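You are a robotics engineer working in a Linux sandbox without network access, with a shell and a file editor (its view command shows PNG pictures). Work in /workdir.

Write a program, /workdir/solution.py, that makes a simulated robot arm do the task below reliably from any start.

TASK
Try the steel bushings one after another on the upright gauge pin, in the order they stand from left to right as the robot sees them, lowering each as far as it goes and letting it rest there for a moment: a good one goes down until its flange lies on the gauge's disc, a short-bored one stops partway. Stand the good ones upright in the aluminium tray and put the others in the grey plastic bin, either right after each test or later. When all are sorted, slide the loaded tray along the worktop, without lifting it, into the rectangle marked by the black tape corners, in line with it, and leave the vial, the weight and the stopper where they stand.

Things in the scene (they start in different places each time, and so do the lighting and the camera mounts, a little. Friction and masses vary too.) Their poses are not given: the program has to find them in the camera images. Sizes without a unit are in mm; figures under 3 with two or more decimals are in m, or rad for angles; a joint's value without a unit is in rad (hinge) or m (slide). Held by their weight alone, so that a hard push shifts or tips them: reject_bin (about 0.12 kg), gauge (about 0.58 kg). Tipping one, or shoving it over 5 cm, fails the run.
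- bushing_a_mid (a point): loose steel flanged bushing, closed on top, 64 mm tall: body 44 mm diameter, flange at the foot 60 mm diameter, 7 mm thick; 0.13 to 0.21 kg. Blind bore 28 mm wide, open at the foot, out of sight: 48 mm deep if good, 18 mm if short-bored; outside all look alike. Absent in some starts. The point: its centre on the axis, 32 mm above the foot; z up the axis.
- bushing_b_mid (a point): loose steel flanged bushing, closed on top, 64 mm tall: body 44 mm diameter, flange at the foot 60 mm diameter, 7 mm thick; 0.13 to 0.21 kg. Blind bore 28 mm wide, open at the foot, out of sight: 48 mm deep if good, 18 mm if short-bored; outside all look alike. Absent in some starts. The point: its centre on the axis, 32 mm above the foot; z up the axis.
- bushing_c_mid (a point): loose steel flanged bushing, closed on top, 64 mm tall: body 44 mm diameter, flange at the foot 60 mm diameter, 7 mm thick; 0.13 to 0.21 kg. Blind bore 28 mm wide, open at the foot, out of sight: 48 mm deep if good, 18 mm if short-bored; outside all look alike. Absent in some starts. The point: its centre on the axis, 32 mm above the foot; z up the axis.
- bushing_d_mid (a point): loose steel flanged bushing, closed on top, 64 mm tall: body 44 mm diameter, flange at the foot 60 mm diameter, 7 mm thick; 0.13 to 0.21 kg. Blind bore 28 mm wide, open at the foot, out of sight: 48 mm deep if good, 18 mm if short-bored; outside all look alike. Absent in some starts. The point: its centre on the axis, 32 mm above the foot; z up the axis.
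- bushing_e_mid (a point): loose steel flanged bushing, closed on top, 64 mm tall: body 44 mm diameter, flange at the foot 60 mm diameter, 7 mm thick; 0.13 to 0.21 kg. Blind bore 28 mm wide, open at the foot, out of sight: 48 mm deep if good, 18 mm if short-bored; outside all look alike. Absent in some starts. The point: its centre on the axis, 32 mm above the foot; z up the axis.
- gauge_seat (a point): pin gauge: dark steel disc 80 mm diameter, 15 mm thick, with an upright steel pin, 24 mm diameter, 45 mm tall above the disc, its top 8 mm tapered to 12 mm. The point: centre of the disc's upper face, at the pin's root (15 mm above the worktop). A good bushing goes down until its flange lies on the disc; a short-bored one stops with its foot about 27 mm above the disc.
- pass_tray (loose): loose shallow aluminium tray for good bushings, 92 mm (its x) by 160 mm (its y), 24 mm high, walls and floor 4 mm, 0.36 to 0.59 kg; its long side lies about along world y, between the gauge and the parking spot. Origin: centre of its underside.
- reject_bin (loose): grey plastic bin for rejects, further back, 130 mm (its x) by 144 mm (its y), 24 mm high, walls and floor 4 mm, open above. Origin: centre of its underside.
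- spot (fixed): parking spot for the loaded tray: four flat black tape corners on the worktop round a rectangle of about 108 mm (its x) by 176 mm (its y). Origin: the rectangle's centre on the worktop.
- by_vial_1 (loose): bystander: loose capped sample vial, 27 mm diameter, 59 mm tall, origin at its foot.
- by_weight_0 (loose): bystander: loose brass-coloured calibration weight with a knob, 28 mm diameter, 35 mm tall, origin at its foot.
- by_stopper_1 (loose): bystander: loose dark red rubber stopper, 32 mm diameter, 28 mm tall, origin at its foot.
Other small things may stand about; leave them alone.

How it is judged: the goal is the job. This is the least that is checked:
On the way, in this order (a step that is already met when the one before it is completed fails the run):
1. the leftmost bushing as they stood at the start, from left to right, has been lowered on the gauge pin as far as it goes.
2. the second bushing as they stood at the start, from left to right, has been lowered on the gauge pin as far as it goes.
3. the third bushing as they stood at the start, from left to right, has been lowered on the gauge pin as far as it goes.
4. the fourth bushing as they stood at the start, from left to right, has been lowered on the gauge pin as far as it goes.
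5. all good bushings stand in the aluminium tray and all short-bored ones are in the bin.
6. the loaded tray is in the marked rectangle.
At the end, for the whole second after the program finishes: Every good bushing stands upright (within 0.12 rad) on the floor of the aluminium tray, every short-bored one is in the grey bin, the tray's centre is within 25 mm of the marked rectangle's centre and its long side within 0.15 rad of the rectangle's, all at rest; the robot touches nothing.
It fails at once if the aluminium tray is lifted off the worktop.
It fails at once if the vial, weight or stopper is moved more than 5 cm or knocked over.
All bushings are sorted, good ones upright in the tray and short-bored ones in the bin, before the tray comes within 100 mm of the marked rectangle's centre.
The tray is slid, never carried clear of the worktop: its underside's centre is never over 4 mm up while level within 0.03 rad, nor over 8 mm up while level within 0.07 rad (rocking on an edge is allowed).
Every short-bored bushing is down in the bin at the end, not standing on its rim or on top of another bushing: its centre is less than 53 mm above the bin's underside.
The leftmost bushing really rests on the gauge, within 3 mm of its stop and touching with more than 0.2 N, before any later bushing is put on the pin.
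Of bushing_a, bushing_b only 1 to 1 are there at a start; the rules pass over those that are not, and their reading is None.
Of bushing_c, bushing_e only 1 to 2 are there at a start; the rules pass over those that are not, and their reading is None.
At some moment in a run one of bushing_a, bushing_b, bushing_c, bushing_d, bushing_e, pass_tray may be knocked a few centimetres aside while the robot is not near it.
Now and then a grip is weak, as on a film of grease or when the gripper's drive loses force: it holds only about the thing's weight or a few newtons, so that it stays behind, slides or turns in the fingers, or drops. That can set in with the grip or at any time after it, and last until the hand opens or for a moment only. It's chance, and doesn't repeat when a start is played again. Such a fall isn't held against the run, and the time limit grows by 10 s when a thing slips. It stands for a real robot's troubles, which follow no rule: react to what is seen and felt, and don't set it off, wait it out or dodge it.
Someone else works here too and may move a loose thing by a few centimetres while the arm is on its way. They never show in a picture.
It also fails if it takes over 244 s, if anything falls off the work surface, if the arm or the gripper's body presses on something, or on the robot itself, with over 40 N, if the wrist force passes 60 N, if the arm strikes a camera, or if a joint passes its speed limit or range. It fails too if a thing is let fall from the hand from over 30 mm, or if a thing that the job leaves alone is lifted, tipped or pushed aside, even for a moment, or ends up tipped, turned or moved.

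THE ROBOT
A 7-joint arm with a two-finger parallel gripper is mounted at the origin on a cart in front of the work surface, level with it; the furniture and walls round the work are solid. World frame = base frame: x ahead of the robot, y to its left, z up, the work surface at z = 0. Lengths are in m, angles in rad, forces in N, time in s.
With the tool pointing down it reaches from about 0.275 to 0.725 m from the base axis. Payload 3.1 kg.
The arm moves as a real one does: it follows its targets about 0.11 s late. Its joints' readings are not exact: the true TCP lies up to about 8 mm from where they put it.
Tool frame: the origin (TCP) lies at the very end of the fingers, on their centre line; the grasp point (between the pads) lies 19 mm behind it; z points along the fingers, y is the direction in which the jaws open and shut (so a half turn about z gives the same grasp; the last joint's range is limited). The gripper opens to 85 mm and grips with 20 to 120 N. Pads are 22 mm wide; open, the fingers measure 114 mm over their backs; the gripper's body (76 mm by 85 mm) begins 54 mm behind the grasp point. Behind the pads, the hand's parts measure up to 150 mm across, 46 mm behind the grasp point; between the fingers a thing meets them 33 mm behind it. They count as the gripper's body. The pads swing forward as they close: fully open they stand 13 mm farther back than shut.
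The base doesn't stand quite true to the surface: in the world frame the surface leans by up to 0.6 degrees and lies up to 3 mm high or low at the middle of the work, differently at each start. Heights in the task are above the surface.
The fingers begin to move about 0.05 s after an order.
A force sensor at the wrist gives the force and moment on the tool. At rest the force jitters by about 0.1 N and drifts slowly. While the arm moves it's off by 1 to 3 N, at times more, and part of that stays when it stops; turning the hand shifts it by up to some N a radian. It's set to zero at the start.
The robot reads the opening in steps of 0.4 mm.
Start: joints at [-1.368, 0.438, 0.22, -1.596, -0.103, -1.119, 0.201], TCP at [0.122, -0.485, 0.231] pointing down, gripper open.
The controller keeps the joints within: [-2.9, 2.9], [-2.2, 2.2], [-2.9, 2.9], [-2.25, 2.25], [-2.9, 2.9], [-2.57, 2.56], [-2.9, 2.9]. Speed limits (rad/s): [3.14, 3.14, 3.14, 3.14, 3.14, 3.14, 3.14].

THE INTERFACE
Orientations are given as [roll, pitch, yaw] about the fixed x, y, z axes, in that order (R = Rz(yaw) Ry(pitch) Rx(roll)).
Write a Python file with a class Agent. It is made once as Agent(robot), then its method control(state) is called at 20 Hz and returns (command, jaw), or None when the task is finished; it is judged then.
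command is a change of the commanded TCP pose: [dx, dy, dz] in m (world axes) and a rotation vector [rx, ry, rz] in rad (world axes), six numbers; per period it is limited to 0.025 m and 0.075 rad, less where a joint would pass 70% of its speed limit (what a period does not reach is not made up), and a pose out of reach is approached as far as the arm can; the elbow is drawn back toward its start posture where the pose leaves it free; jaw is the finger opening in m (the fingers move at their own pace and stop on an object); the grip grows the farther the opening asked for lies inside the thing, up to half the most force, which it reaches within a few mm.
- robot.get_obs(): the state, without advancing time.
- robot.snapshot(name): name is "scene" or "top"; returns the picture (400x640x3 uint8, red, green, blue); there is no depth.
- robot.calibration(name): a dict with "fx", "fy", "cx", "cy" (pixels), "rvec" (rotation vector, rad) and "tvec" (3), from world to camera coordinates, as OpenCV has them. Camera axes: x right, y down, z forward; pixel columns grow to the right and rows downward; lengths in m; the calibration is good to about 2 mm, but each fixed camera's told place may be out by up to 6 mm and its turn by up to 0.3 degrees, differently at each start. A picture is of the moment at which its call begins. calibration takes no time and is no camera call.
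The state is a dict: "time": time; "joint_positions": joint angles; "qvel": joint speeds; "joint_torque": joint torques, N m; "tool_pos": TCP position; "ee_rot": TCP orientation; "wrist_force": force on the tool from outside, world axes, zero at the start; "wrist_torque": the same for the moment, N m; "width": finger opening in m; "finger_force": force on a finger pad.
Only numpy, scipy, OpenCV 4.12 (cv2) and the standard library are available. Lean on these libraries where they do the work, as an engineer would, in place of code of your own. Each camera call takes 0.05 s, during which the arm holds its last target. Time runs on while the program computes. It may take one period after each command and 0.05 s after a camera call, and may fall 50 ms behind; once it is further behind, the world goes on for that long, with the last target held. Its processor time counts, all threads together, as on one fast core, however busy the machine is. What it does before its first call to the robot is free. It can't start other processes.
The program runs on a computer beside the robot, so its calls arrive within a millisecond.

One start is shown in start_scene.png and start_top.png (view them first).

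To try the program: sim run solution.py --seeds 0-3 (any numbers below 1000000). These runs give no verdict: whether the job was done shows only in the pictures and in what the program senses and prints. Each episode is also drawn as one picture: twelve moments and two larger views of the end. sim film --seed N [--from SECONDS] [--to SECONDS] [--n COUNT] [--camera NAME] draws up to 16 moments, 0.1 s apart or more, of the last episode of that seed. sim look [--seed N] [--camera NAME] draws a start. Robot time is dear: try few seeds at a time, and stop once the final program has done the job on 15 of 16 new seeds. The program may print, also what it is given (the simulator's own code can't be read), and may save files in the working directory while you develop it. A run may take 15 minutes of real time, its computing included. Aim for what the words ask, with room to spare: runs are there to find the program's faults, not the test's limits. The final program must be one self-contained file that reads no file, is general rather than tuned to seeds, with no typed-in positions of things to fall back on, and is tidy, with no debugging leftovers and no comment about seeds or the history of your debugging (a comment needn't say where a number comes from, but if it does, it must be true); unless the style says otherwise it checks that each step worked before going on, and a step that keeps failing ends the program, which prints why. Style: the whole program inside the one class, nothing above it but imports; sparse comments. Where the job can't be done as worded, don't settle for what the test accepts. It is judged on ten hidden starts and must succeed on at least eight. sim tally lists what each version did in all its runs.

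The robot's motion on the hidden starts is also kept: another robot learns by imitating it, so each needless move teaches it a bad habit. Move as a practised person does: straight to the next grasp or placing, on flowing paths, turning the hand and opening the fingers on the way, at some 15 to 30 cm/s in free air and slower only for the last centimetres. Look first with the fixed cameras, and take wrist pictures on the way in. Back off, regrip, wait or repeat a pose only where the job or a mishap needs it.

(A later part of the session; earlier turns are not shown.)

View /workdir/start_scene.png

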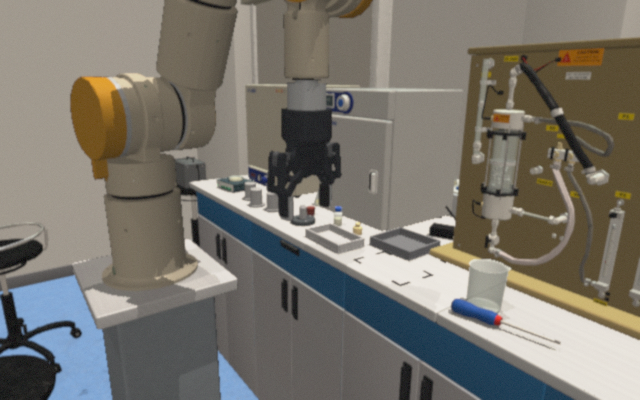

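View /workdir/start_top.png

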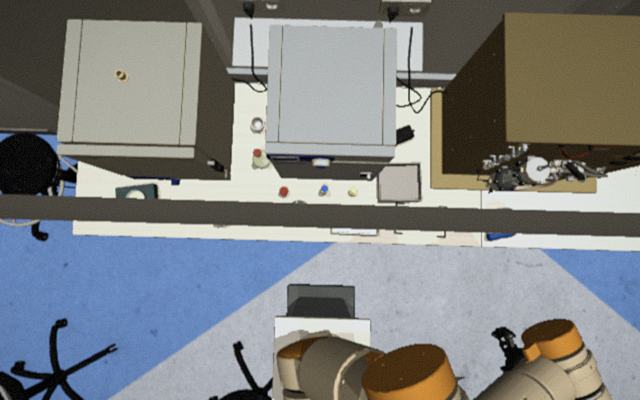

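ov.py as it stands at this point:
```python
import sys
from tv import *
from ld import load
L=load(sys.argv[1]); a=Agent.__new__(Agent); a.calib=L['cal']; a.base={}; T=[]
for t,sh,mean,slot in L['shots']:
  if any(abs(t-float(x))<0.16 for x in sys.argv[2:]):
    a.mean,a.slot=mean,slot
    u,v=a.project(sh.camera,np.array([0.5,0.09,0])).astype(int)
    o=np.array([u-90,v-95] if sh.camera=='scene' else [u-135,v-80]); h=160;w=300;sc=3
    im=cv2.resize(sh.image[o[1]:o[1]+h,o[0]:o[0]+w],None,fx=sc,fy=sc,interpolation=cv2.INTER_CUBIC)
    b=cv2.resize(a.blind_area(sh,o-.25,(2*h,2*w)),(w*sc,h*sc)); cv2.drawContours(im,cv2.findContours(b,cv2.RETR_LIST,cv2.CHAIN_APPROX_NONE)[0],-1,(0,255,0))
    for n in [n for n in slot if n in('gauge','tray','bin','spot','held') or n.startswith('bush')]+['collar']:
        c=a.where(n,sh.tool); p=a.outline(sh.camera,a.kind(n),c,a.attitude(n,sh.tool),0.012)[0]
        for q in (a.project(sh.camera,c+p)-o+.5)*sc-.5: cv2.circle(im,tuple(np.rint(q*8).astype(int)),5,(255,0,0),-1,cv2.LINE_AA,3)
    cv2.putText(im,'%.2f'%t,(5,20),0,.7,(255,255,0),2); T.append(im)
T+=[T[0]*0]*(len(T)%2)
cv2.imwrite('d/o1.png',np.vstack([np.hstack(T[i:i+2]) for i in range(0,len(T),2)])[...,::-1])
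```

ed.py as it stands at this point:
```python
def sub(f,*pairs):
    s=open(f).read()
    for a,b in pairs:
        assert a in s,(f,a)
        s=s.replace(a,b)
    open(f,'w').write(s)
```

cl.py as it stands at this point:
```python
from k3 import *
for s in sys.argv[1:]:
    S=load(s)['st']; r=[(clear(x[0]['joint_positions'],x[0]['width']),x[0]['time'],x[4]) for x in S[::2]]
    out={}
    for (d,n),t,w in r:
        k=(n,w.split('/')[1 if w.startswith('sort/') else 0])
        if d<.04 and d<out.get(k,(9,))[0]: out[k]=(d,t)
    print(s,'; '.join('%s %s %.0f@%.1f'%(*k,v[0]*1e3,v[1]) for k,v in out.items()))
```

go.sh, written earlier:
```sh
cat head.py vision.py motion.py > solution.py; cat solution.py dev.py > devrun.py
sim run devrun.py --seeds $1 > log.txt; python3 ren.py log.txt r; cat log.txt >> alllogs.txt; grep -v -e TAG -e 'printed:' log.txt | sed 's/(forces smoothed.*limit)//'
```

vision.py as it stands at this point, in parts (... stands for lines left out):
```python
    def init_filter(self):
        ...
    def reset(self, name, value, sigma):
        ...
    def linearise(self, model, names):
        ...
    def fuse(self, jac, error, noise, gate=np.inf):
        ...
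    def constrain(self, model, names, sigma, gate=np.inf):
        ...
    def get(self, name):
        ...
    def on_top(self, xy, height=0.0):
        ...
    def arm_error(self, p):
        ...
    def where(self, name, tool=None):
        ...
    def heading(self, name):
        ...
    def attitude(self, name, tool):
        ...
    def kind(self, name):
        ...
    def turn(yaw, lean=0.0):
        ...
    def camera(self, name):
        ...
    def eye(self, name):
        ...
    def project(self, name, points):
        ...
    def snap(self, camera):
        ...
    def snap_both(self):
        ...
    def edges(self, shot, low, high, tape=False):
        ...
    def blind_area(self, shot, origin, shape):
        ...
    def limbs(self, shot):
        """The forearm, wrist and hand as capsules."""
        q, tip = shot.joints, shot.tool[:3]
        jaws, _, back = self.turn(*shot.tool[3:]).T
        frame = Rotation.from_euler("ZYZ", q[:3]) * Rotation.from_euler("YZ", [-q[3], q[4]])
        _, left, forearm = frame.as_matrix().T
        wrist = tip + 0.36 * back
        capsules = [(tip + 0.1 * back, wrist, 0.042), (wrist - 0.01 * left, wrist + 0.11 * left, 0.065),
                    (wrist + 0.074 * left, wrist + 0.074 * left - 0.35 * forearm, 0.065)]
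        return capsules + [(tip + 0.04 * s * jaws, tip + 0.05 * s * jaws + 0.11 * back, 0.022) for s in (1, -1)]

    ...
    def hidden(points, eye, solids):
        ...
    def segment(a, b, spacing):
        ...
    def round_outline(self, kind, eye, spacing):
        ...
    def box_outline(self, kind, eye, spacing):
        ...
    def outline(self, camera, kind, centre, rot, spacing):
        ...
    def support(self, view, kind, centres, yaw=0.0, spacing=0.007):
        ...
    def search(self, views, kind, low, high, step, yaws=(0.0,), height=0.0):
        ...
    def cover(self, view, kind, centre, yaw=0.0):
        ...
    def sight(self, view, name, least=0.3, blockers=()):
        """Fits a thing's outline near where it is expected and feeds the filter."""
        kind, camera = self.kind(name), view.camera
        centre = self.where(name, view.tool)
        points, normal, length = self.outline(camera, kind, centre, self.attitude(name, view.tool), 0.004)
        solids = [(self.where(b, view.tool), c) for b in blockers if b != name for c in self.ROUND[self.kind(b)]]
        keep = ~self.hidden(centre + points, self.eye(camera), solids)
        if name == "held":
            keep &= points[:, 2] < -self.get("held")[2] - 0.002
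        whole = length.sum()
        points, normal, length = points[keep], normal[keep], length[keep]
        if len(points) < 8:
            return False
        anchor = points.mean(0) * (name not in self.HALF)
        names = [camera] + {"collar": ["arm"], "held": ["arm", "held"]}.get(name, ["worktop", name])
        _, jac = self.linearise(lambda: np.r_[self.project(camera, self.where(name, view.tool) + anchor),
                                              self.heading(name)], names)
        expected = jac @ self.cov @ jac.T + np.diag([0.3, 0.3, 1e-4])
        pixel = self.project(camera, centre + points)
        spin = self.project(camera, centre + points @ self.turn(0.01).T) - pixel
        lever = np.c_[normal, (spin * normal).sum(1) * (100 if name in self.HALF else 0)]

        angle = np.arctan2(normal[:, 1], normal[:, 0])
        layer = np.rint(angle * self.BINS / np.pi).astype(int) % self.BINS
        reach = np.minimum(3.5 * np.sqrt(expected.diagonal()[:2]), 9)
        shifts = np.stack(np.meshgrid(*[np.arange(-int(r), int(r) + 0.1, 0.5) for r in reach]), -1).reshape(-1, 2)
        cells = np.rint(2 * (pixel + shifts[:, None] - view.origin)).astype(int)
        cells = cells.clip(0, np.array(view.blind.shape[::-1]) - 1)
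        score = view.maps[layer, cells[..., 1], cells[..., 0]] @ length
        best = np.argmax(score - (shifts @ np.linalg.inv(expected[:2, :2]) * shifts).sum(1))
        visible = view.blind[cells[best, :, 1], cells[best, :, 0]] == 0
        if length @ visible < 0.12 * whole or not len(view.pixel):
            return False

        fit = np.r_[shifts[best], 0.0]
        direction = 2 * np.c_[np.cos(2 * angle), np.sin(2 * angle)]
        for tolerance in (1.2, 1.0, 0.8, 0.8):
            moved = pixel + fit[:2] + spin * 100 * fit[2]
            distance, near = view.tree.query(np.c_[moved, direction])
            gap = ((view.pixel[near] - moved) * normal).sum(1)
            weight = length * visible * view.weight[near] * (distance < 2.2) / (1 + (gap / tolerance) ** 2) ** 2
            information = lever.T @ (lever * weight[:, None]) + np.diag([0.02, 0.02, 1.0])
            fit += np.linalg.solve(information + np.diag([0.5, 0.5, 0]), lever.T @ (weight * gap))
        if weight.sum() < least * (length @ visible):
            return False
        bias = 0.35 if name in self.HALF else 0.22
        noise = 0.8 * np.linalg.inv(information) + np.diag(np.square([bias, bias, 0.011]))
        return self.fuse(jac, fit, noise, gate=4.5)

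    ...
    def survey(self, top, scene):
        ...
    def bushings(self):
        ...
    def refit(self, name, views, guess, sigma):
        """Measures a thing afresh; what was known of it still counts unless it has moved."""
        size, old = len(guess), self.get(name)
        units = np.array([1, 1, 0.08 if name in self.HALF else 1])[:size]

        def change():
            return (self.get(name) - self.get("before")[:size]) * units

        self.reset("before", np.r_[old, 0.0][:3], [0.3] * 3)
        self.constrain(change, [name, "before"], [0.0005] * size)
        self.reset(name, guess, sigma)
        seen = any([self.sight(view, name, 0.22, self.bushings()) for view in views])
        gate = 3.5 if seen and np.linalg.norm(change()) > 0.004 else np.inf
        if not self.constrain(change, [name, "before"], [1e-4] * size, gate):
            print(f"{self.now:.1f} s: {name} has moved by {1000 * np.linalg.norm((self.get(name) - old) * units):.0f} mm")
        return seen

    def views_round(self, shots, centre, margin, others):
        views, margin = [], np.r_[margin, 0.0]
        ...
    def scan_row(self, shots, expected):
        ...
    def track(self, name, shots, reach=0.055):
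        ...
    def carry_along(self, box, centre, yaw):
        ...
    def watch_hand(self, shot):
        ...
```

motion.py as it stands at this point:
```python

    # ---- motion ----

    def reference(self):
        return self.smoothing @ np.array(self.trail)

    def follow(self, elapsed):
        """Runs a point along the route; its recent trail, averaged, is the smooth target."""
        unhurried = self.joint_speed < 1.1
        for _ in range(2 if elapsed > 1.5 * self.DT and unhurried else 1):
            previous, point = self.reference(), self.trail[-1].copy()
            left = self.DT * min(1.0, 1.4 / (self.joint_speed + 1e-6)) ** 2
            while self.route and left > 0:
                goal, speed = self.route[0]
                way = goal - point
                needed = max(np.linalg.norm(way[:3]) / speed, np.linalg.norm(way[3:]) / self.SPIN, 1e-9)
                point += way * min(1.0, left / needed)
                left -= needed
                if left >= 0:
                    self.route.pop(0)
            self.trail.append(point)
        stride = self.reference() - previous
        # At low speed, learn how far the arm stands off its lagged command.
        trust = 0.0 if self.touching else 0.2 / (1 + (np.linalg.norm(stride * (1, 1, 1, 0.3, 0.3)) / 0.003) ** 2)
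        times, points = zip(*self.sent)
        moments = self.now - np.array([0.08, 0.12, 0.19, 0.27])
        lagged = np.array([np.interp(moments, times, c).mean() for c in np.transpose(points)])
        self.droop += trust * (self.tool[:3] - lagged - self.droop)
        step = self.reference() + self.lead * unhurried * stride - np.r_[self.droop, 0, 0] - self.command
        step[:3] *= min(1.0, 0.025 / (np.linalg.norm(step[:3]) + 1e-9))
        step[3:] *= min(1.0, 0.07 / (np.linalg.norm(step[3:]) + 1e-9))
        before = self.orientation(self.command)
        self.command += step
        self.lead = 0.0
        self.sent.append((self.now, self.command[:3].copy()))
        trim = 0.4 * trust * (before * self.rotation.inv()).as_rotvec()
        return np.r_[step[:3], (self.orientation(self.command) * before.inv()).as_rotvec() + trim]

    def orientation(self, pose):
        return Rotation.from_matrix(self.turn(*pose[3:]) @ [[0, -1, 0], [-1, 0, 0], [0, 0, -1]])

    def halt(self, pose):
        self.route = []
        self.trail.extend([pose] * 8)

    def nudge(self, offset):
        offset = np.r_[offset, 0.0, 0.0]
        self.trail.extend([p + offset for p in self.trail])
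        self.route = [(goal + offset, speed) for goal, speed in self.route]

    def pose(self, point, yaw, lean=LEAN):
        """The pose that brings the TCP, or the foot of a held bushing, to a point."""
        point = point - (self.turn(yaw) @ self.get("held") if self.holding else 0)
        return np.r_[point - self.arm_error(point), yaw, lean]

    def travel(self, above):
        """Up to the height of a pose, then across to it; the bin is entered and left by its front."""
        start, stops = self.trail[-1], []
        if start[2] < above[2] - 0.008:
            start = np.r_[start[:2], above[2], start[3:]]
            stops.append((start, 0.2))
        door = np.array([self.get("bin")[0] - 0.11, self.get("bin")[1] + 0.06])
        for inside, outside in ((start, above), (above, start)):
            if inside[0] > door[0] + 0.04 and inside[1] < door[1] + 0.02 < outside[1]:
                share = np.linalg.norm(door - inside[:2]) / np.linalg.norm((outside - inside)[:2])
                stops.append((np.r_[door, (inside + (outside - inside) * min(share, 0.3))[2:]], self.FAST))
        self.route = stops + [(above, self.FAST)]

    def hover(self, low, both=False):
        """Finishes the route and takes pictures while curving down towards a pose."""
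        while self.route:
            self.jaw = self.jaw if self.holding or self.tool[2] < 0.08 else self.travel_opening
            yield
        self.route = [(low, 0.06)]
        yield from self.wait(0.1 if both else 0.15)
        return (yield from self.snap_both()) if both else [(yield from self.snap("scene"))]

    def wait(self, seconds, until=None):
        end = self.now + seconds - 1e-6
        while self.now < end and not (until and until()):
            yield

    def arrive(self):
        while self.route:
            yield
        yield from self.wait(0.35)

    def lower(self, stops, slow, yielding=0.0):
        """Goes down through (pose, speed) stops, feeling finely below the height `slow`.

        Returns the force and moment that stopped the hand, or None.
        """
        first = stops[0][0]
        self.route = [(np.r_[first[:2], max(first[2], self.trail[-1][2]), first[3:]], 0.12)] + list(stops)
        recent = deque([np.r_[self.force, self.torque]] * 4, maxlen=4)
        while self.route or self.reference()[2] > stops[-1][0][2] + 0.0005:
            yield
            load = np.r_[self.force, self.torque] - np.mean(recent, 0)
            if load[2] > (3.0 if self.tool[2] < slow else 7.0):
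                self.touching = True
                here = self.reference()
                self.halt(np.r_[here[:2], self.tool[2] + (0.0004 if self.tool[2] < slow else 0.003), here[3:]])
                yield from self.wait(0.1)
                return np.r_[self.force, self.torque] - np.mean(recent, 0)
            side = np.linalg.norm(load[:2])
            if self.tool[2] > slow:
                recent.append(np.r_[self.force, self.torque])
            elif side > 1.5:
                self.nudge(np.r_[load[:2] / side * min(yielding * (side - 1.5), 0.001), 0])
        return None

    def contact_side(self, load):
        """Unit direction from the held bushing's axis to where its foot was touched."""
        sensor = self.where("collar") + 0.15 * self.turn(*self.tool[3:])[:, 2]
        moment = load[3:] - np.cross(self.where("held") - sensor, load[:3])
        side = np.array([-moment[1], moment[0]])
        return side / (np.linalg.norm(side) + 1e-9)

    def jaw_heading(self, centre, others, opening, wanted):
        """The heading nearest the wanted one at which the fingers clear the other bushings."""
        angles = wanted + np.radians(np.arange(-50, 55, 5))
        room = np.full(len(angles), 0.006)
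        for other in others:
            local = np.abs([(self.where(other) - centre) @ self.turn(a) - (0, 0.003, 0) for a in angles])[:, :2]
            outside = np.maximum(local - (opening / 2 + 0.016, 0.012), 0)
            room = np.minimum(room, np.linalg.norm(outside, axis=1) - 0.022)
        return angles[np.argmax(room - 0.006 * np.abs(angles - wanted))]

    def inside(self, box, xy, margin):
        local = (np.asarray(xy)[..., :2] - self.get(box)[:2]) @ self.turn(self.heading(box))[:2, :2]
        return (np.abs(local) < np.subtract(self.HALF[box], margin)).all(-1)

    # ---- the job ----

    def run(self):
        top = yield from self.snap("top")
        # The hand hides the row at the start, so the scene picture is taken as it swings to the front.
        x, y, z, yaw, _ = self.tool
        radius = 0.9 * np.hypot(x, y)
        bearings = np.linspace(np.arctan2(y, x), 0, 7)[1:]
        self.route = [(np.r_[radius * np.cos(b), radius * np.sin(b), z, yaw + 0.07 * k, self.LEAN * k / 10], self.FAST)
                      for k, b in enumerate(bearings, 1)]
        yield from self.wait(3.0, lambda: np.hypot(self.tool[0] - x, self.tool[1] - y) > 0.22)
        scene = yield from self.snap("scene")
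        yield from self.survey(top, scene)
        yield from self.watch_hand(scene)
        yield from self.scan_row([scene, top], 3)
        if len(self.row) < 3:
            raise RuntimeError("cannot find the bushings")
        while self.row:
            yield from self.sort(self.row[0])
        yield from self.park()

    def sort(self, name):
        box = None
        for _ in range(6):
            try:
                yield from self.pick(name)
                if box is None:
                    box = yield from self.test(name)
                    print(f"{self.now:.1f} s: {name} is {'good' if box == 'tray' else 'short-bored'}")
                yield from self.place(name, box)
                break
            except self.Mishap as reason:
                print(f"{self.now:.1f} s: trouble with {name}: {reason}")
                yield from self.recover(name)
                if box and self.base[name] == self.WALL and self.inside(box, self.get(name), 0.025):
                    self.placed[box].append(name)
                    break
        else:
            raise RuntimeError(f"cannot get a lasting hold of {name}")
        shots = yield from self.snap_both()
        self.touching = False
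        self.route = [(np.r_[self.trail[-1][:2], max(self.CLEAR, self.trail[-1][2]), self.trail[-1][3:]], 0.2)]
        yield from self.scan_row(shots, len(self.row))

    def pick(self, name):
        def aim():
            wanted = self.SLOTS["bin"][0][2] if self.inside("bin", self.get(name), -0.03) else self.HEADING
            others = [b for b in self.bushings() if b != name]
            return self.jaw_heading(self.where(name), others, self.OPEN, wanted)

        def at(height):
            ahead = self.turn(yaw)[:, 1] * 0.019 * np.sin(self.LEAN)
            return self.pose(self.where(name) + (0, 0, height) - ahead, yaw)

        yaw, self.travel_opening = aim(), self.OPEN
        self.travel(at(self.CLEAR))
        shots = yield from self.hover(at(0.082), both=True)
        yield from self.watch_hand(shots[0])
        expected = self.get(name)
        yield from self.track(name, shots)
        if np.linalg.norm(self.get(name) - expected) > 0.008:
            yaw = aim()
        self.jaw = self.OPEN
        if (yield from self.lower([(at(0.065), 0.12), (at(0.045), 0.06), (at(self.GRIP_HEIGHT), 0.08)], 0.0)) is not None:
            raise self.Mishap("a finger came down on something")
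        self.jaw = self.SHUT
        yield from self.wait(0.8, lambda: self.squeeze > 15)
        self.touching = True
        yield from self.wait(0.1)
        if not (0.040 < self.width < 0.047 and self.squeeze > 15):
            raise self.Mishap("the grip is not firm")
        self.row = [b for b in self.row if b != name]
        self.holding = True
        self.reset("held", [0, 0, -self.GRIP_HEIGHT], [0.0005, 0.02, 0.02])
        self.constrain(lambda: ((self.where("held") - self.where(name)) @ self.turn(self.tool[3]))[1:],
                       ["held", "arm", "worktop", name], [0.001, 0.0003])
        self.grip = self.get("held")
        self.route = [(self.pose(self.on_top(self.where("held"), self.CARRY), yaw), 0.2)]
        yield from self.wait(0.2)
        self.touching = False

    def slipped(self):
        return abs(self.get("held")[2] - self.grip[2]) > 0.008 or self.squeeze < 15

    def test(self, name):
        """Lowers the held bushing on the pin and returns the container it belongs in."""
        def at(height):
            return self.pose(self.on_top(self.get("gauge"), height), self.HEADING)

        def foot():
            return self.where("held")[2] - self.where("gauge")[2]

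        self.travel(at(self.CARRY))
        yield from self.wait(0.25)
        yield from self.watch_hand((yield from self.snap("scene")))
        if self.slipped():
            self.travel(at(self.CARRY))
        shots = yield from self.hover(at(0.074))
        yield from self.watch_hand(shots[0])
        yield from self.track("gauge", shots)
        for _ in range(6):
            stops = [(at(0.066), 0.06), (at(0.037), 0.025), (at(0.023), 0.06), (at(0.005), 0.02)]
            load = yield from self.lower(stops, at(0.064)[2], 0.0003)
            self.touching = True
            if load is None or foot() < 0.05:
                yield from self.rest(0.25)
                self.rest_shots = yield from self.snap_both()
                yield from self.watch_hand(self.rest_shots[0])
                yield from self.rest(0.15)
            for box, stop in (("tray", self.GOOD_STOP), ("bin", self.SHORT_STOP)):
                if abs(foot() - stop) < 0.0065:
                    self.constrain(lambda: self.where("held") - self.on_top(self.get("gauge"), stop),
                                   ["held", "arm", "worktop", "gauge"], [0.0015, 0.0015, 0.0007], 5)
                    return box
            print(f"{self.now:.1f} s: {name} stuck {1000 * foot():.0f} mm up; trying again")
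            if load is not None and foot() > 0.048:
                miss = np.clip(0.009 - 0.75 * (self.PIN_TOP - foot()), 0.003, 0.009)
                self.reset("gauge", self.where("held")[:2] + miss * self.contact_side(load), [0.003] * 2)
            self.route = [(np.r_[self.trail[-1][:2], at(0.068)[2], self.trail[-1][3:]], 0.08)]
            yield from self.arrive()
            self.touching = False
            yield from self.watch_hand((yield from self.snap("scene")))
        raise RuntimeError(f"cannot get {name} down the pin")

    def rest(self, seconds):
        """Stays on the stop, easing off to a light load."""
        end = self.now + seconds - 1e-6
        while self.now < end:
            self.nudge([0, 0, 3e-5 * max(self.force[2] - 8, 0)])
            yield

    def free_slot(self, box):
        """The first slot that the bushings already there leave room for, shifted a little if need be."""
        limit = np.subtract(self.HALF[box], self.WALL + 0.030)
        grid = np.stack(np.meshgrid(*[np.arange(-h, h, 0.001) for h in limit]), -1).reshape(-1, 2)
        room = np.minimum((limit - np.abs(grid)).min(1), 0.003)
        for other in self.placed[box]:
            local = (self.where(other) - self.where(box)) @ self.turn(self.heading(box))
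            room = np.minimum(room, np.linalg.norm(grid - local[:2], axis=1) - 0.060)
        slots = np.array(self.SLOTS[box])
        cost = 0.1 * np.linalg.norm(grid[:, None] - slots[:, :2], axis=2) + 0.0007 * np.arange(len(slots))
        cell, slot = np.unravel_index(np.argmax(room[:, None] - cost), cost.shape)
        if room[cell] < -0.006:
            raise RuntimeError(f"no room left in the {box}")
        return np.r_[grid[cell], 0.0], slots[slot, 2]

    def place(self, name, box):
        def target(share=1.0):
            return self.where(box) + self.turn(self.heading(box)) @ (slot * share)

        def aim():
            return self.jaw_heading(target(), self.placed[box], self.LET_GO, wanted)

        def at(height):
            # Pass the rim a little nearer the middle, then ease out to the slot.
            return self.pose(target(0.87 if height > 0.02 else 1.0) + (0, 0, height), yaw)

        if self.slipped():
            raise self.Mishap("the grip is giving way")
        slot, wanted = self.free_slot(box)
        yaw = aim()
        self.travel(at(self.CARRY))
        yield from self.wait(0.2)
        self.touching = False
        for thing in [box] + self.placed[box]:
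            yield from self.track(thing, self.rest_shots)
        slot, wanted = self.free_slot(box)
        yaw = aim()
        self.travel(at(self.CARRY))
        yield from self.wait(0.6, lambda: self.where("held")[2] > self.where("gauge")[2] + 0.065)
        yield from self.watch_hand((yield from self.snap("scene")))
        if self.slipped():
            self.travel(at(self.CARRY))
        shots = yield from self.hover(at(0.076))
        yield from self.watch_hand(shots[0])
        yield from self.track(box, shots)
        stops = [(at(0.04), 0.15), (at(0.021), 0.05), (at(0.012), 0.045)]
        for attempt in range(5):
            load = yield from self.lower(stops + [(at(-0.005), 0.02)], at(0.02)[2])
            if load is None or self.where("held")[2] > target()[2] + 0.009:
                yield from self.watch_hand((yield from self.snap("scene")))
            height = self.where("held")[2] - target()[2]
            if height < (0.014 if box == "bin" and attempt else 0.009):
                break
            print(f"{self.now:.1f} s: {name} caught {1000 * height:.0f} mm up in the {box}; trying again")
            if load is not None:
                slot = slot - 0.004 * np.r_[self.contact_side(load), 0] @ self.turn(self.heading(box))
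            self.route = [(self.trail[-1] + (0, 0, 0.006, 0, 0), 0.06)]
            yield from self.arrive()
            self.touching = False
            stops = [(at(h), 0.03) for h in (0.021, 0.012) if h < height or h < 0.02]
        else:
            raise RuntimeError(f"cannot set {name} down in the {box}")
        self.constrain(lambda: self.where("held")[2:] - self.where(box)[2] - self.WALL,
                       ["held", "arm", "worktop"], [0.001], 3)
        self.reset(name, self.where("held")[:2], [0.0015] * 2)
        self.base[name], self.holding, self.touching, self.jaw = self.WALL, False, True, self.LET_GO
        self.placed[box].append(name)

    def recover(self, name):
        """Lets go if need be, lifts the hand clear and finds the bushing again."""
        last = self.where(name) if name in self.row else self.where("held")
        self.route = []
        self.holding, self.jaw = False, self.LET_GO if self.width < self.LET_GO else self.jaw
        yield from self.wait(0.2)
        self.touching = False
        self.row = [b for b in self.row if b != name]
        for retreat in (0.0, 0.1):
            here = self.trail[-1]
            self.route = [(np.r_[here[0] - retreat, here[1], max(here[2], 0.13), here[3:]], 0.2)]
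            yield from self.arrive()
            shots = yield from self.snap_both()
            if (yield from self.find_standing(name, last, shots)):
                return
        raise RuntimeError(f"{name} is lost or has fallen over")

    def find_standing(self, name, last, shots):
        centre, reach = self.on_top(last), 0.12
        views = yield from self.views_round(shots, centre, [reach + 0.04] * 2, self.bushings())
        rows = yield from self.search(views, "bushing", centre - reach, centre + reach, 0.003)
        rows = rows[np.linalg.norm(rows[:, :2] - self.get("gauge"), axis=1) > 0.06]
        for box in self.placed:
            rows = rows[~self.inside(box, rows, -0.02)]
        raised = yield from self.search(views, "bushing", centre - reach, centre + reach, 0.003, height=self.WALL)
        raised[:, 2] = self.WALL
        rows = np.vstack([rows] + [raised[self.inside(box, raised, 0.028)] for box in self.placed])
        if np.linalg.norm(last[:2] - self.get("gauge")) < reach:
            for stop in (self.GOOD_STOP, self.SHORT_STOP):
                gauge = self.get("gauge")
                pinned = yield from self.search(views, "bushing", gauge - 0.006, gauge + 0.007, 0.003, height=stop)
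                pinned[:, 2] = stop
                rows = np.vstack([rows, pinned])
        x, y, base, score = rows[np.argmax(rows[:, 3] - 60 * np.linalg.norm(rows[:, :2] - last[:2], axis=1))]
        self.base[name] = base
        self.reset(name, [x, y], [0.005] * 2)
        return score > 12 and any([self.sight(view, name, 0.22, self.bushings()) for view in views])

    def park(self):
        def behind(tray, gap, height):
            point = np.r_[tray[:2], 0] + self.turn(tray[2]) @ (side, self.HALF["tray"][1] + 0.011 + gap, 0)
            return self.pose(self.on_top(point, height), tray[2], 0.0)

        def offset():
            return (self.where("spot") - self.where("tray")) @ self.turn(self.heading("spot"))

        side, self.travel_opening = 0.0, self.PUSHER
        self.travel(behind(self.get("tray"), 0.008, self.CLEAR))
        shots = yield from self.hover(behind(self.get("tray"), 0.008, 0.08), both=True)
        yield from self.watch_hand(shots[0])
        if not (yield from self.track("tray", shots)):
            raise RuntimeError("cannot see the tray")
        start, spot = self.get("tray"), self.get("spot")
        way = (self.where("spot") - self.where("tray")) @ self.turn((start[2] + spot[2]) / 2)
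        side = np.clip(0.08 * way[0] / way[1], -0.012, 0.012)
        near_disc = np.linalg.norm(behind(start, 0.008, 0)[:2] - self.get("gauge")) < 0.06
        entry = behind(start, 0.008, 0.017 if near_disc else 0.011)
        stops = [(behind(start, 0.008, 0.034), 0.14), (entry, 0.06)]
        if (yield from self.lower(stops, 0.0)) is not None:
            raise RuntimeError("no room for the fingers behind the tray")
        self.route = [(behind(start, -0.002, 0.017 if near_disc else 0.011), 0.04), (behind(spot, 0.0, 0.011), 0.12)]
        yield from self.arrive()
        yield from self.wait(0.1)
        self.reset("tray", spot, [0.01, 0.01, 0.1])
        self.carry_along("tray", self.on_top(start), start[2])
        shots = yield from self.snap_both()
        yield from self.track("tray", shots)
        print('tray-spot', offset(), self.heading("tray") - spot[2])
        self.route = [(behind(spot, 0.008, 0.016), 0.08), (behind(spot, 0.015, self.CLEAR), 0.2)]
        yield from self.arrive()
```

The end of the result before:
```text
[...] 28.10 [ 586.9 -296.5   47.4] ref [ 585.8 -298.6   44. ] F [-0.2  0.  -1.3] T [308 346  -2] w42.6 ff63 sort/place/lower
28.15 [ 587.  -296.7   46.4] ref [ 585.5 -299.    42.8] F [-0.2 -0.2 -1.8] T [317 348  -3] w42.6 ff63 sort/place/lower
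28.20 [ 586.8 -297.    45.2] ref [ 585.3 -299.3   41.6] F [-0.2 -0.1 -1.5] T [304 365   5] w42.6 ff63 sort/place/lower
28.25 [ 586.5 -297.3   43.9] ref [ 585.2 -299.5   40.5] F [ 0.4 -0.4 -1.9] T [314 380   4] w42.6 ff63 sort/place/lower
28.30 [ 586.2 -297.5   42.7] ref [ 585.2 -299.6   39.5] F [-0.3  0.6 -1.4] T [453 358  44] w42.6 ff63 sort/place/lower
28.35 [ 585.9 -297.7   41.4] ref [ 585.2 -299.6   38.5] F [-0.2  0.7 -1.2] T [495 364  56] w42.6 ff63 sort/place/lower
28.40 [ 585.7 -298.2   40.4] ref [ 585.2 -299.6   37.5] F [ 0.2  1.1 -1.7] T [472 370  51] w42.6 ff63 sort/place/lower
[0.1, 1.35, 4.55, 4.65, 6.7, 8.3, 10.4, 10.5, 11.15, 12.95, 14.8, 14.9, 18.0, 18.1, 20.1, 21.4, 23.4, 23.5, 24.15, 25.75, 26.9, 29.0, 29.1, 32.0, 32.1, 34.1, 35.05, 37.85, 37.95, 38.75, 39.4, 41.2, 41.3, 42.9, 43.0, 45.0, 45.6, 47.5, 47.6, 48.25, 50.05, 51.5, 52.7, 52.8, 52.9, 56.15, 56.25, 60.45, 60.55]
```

```bash
cd /workdir; python3 ov.py 2 10.45 23.45 29.05 47.55 52.85 
```

View /workdir/d/o1.png

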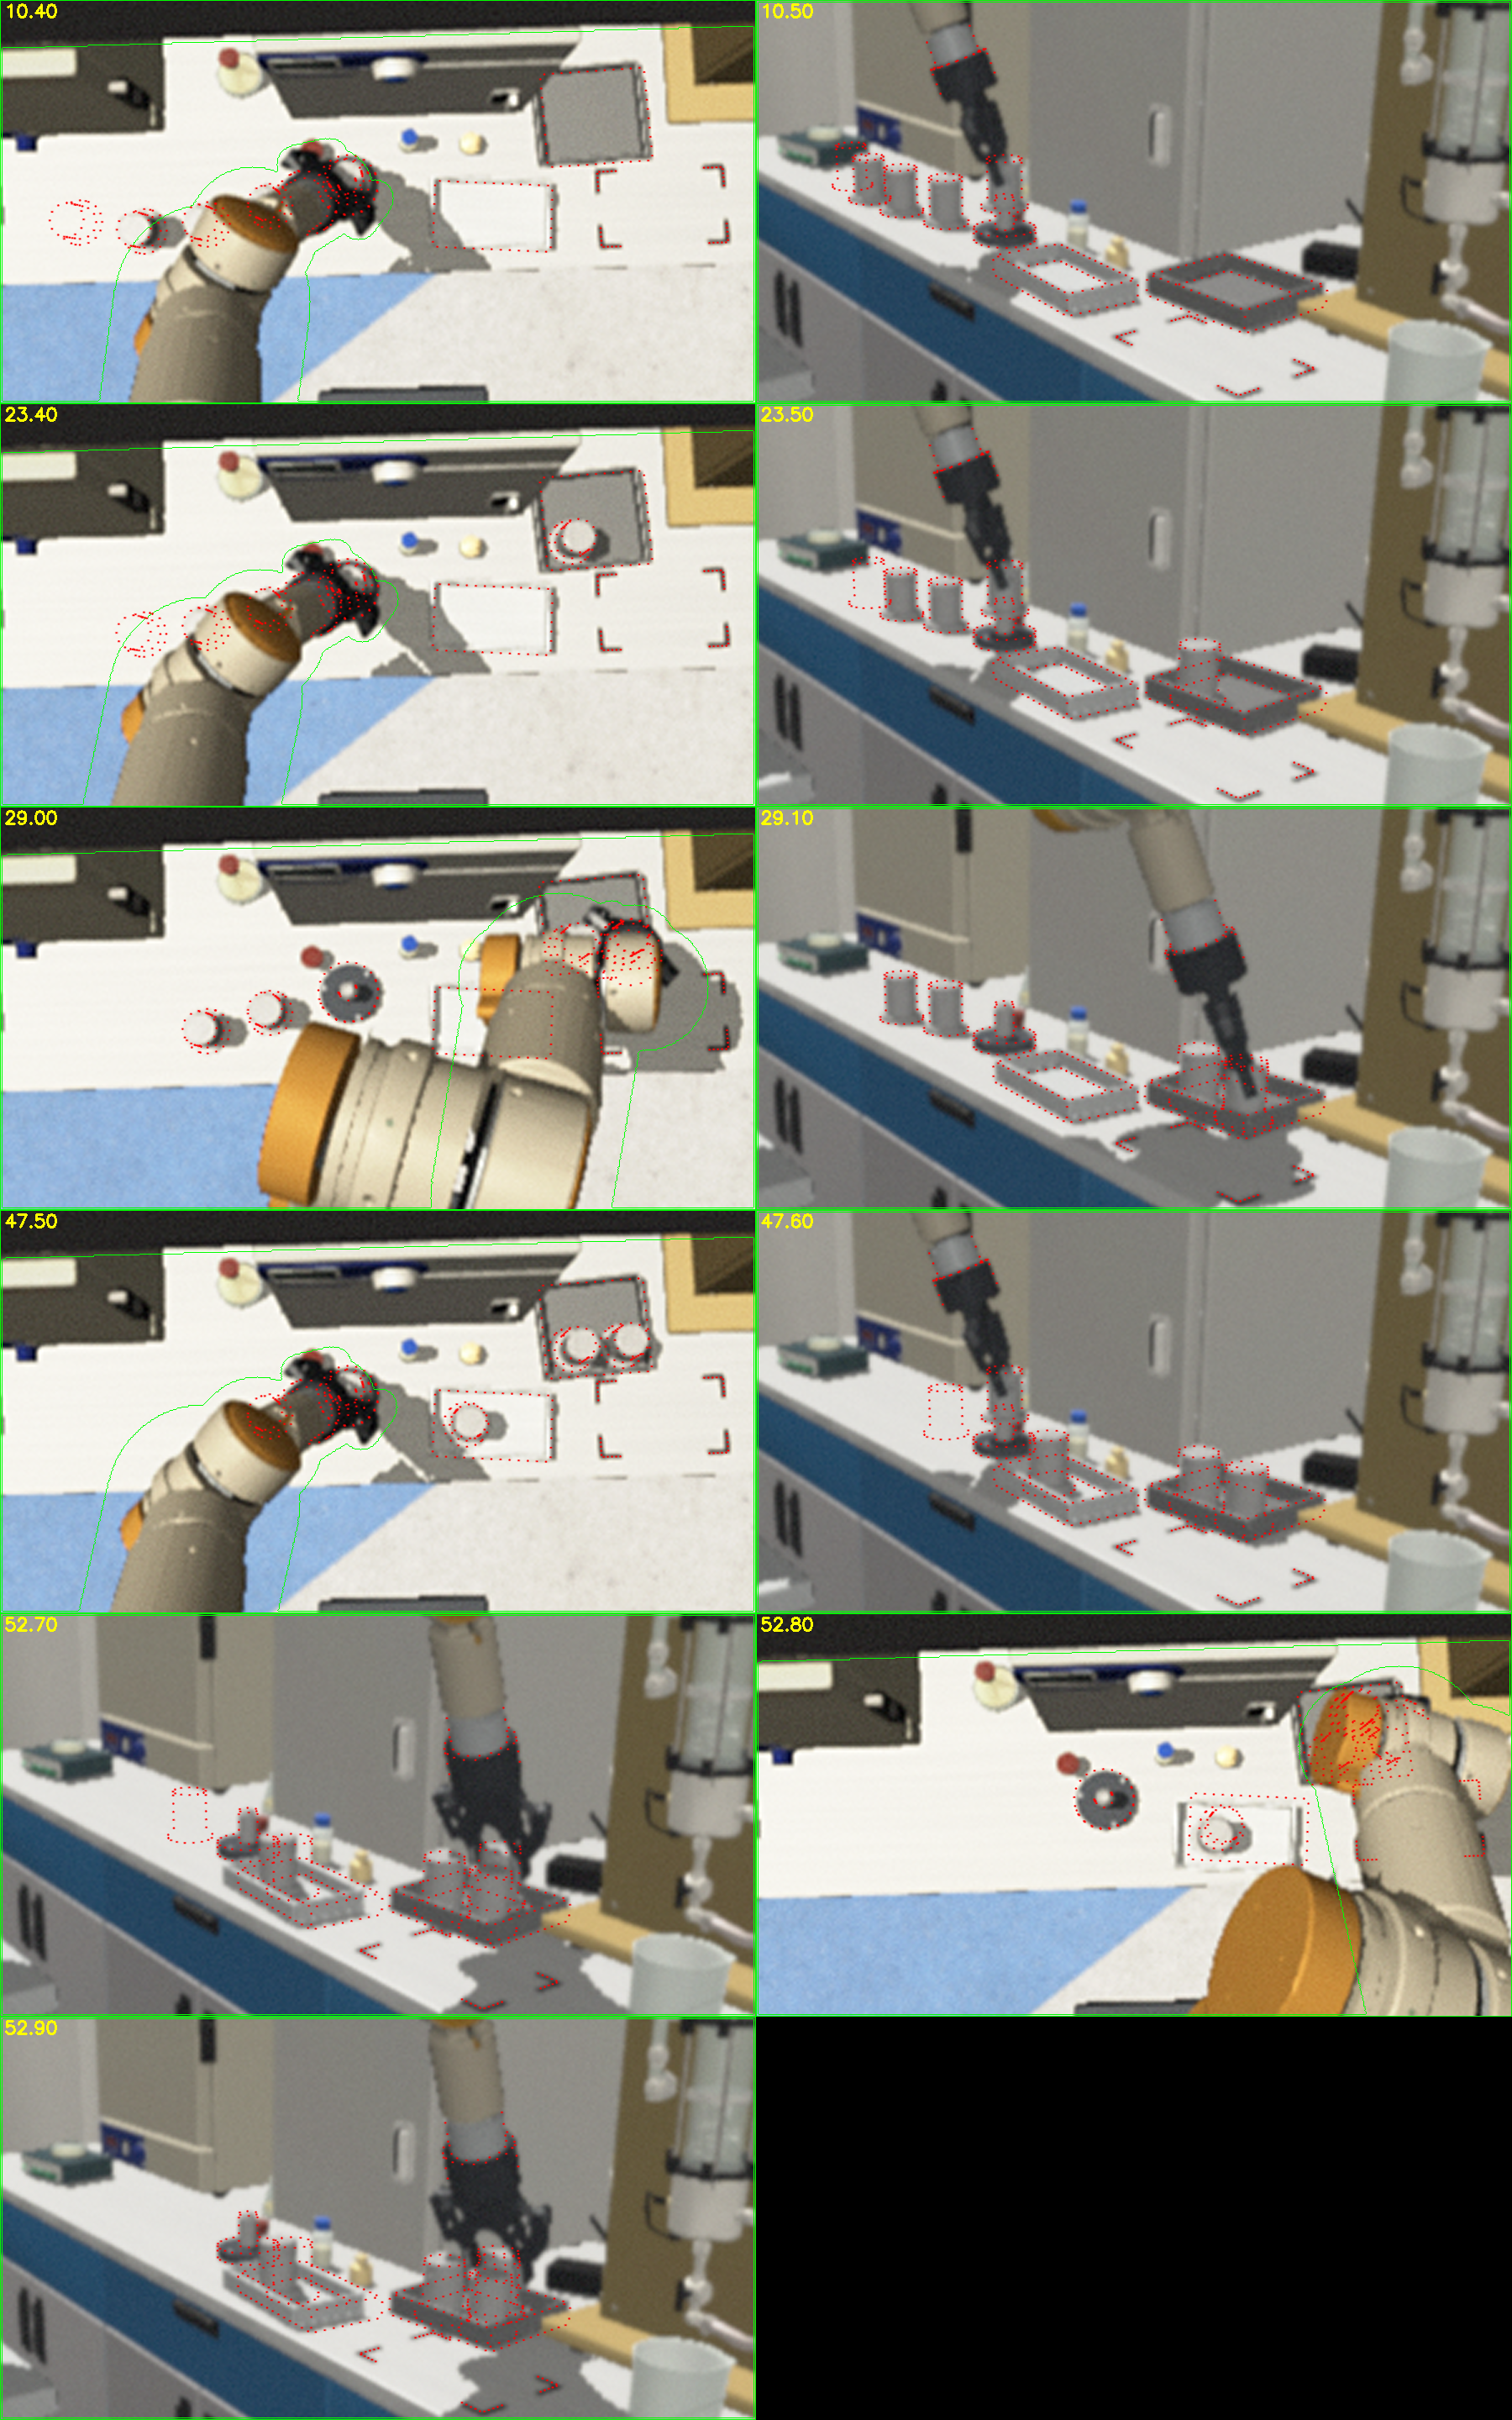

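```bash
cd /workdir; python3 - <<'E'
from ed import sub
sub('vision.py',('''        frame = Rotation.from_euler("ZYZ", q[:3]) * Rotation.from_euler("YZ", [-q[3], q[4]])
        _, left, forearm = frame.as_matrix().T
        wrist = tip + 0.36 * back
        capsules = [(tip + 0.1 * back, wrist, 0.042), (wrist - 0.01 * left, wrist + 0.11 * left, 0.065),
                    (wrist + 0.074 * left, wrist + 0.074 * left - 0.35 * forearm, 0.065)]
''','''        upper = Rotation.from_euler("ZYZ", q[:3])
        _, left, forearm = (upper * Rotation.from_euler("YZ", [-q[3], q[4]])).as_matrix().T
        wrist = tip + 0.36 * back
        elbow = wrist + 0.074 * left - 0.327 * forearm
        capsules = [(tip + 0.1 * back, wrist, 0.042), (wrist, wrist + 0.11 * left, 0.062),
                    (elbow, wrist + 0.074 * left, 0.06), (elbow, elbow + upper.apply([0, 0.15, 0]), 0.08)]
'''),("The forearm, wrist and hand as capsules.","The arm from the elbow down, as capsules."),
("bias = 0.35 if name in self.HALF else 0.22",'bias = 0.5 if name in self.HALF and camera == "scene" else 0.25'),
('''        self.reset("before", np.r_[old, 0.0][:3], [0.3] * 3)
''','''        known = self.mean.copy(), self.cov.copy()
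        self.reset("before", np.r_[old, 0.0][:3], [0.3] * 3)
'''),
('''units):.0f} mm")
''','''units):.0f} mm")
        elif name in self.HALF and len(views) == 1:
            # Looking again from the same slant would only pile up that view's bias.
            self.mean, self.cov = known
'''))
sub('motion.py',("np.linalg.norm(way[3:]) / self.SPIN","np.linalg.norm(way[3:]) / (self.SPIN if goal[4] else 1.1)"),
("(0.0004 if self.tool[2] < slow else 0.003)","(0.0 if self.tool[2] < slow else 0.003)"),
("3e-5 * max(self.force[2] - 8, 0)","1e-5 * (self.force[2] - 9)"),
("yield from self.rest(0.25)","yield from self.rest(0.3)"),("yield from self.rest(0.15)","yield from self.rest(0.2)"),
("stops = [(at(0.066), 0.06), (at(0.037), 0.025), (at(0.023), 0.06), (at(0.005), 0.02)]","stops = [(at(0.066), 0.06), (at(0.048), 0.03), (at(0.038), 0.018), (at(0.022), 0.06), (at(0.005), 0.018)]"),
('''    def free_slot(self, box):
        """The first slot that the bushings already there leave room for, shifted a little if need be."""
        limit = np.subtract(self.HALF[box], self.WALL + 0.030)
        grid = np.stack(np.meshgrid(*[np.arange(-h, h, 0.001) for h in limit]), -1).reshape(-1, 2)
        room = np.minimum((limit - np.abs(grid)).min(1), 0.003)
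        for other in self.placed[box]:
            local = (self.where(other) - self.where(box)) @ self.turn(self.heading(box))
            room = np.minimum(room, np.linalg.norm(grid - local[:2], axis=1) - 0.060)
        slots = np.array(self.SLOTS[box])
        cost = 0.1 * np.linalg.norm(grid[:, None] - slots[:, :2], axis=2) + 0.0007 * np.arange(len(slots))
        cell, slot = np.unravel_index(np.argmax(room[:, None] - cost), cost.shape)
        if room[cell] < -0.006:
            raise RuntimeError(f"no room left in the {box}")
        return np.r_[grid[cell], 0.0], slots[slot, 2]
''','''    def free_slot(self, box):
        """A free place in a container's frame, a roomier one to pass the rim at, and the jaw heading."""
        limit = np.subtract(self.HALF[box], self.WALL + 0.030)
        grid = np.stack(np.meshgrid(*[np.arange(-h, h, 0.001) for h in limit]), -1).reshape(-1, 2)
        to_wall, to_others = (limit - np.abs(grid)).min(1), np.ones(len(grid))
        for other in self.placed[box]:
            local = (self.where(other) - self.where(box)) @ self.turn(self.heading(box))
            to_others = np.minimum(to_others, np.linalg.norm(grid - local[:2], axis=1))
        room = np.minimum(to_wall, to_others - 0.060).clip(max=0.003)
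        slots = np.array(self.SLOTS[box])
        cost = 0.1 * np.linalg.norm(grid[:, None] - slots[:, :2], axis=2) + 0.0007 * np.arange(len(slots))
        cell, slot = np.unravel_index(np.argmax(room[:, None] - cost), cost.shape)
        if room[cell] < -0.008:
            raise RuntimeError(f"no room left in the {box}")
        room = np.minimum(to_wall, to_others - 0.052).clip(max=0.010)
        entry = np.argmax(room - 0.3 * np.linalg.norm(grid - grid[cell], axis=1))
        return np.c_[grid[[cell, entry]], [0, 0]], slots[slot, 2]
'''),
('''        def target(share=1.0):
            return self.where(box) + self.turn(self.heading(box)) @ (slot * share)
''','''        def target(high=False):
            return self.where(box) + self.turn(self.heading(box)) @ slot[int(high)]
'''),
('''            # Pass the rim a little nearer the middle, then ease out to the slot.
            return self.pose(target(0.87 if height > 0.02 else 1.0) + (0, 0, height), yaw)
''','''            return self.pose(target(height > 0.017) + (0, 0, height), yaw)
'''),
("stops = [(at(0.04), 0.15), (at(0.021), 0.05), (at(0.012), 0.045)]","stops = [(at(0.04), 0.15), (at(0.018), 0.05), (at(0.015), 0.04)]"),
("for h in (0.021, 0.012) if h < height or h < 0.02]","for h in (0.018, 0.015) if h < height or h < 0.017]"),
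("slot = slot - 0.004 * np.r_[self.contact_side(load), 0] @ self.turn(self.heading(box))","slot[int(height > 0.017)] -= 0.004 * np.r_[self.contact_side(load), 0] @ self.turn(self.heading(box))"),
("print('tray-spot', offset(), ","print('tray-spot', np.round(1000*offset(),1), "))
E
python3 ov.py 2 60.5 56.2; cp d/o1.png d/o2.png; bash go.sh 0,20,43; python3 cl.py 0 20 43
```

View /workdir/d/o2.png

```text
seed 0: ran (47.95 s)
  peaks : {'wrist_N': 48.17, 'joint_speed': 0.59}; upsets: ['bushing_b knocked at 43.0 s']
    8.2 s: held has moved by 7 mm
    10.4 s: held has moved by 9 mm
    10.7 s: bushing 1 is short-bored
    23.6 s: bushing 2 is short-bored
    36.9 s: bushing 3 is good
    tray-spot [-1.  -0.2 -0. ] -0.011679890293765198
seed 20: ran (47.85 s, 0.05 s of it while the program computed)
  peaks : {'wrist_N': 38.77, 'joint_speed': 0.58}; upsets: ['gauge was moved 26 mm at 2.5 s']
    8.2 s: gauge has moved by 27 mm
    10.8 s: bushing 1 is short-bored
    11.3 s: held has moved by 11 mm
    13.1 s: held has moved by 7 mm
    21.3 s: held has moved by 6 mm
    23.5 s: held has moved by 7 mm
    23.7 s: bushing 2 is short-bored
    33.8 s: gauge has moved by 6 mm
    37.0 s: bushing 3 is good
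    tray-spot [3.5 1.5 0. ] -0.006534652830237506
seed 43: ran (60.8 s)
  peaks : {'wrist_N': 24.22, 'joint_speed': 0.59}; upsets: ['bushing_e knocked at 28.6 s']
    8.2 s: held has moved by 7 mm
    11.1 s: bushing 1 stuck 22 mm up; trying again
    14.7 s: bushing 1 is good
    23.2 s: held has moved by 6 mm
    25.2 s: bushing 2 is short-bored
    29.4 s: bushing 4 has moved by 49 mm
    35.2 s: held has moved by 6 mm
    38.2 s: bushing 3 is good
    48.4 s: bushing 4 is short-bored
    tray-spot [4.8 1.4 0. ] 0.007020670125565356
seed 0 drawn, picture: /workdir/pics/film_34_0.png
seed 20 drawn, picture: /workdir/pics/film_34_20.png
seed 43 drawn, picture: /workdir/pics/film_34_43.png
3 run
0 Hinc scan_row 39@14.8; Hinc pick 36@28.7; Hhandle pick 32@28.9; Wknob park 35@44.3
20 Wknob park 32@44.5; Winc park 39@45.5
43 Hinc place 38@28.9; Hinc snap_both 38@29.2; Hinc scan_row 35@29.4; Hinc pick 33@29.9; Hhandle park 34@53.5
```

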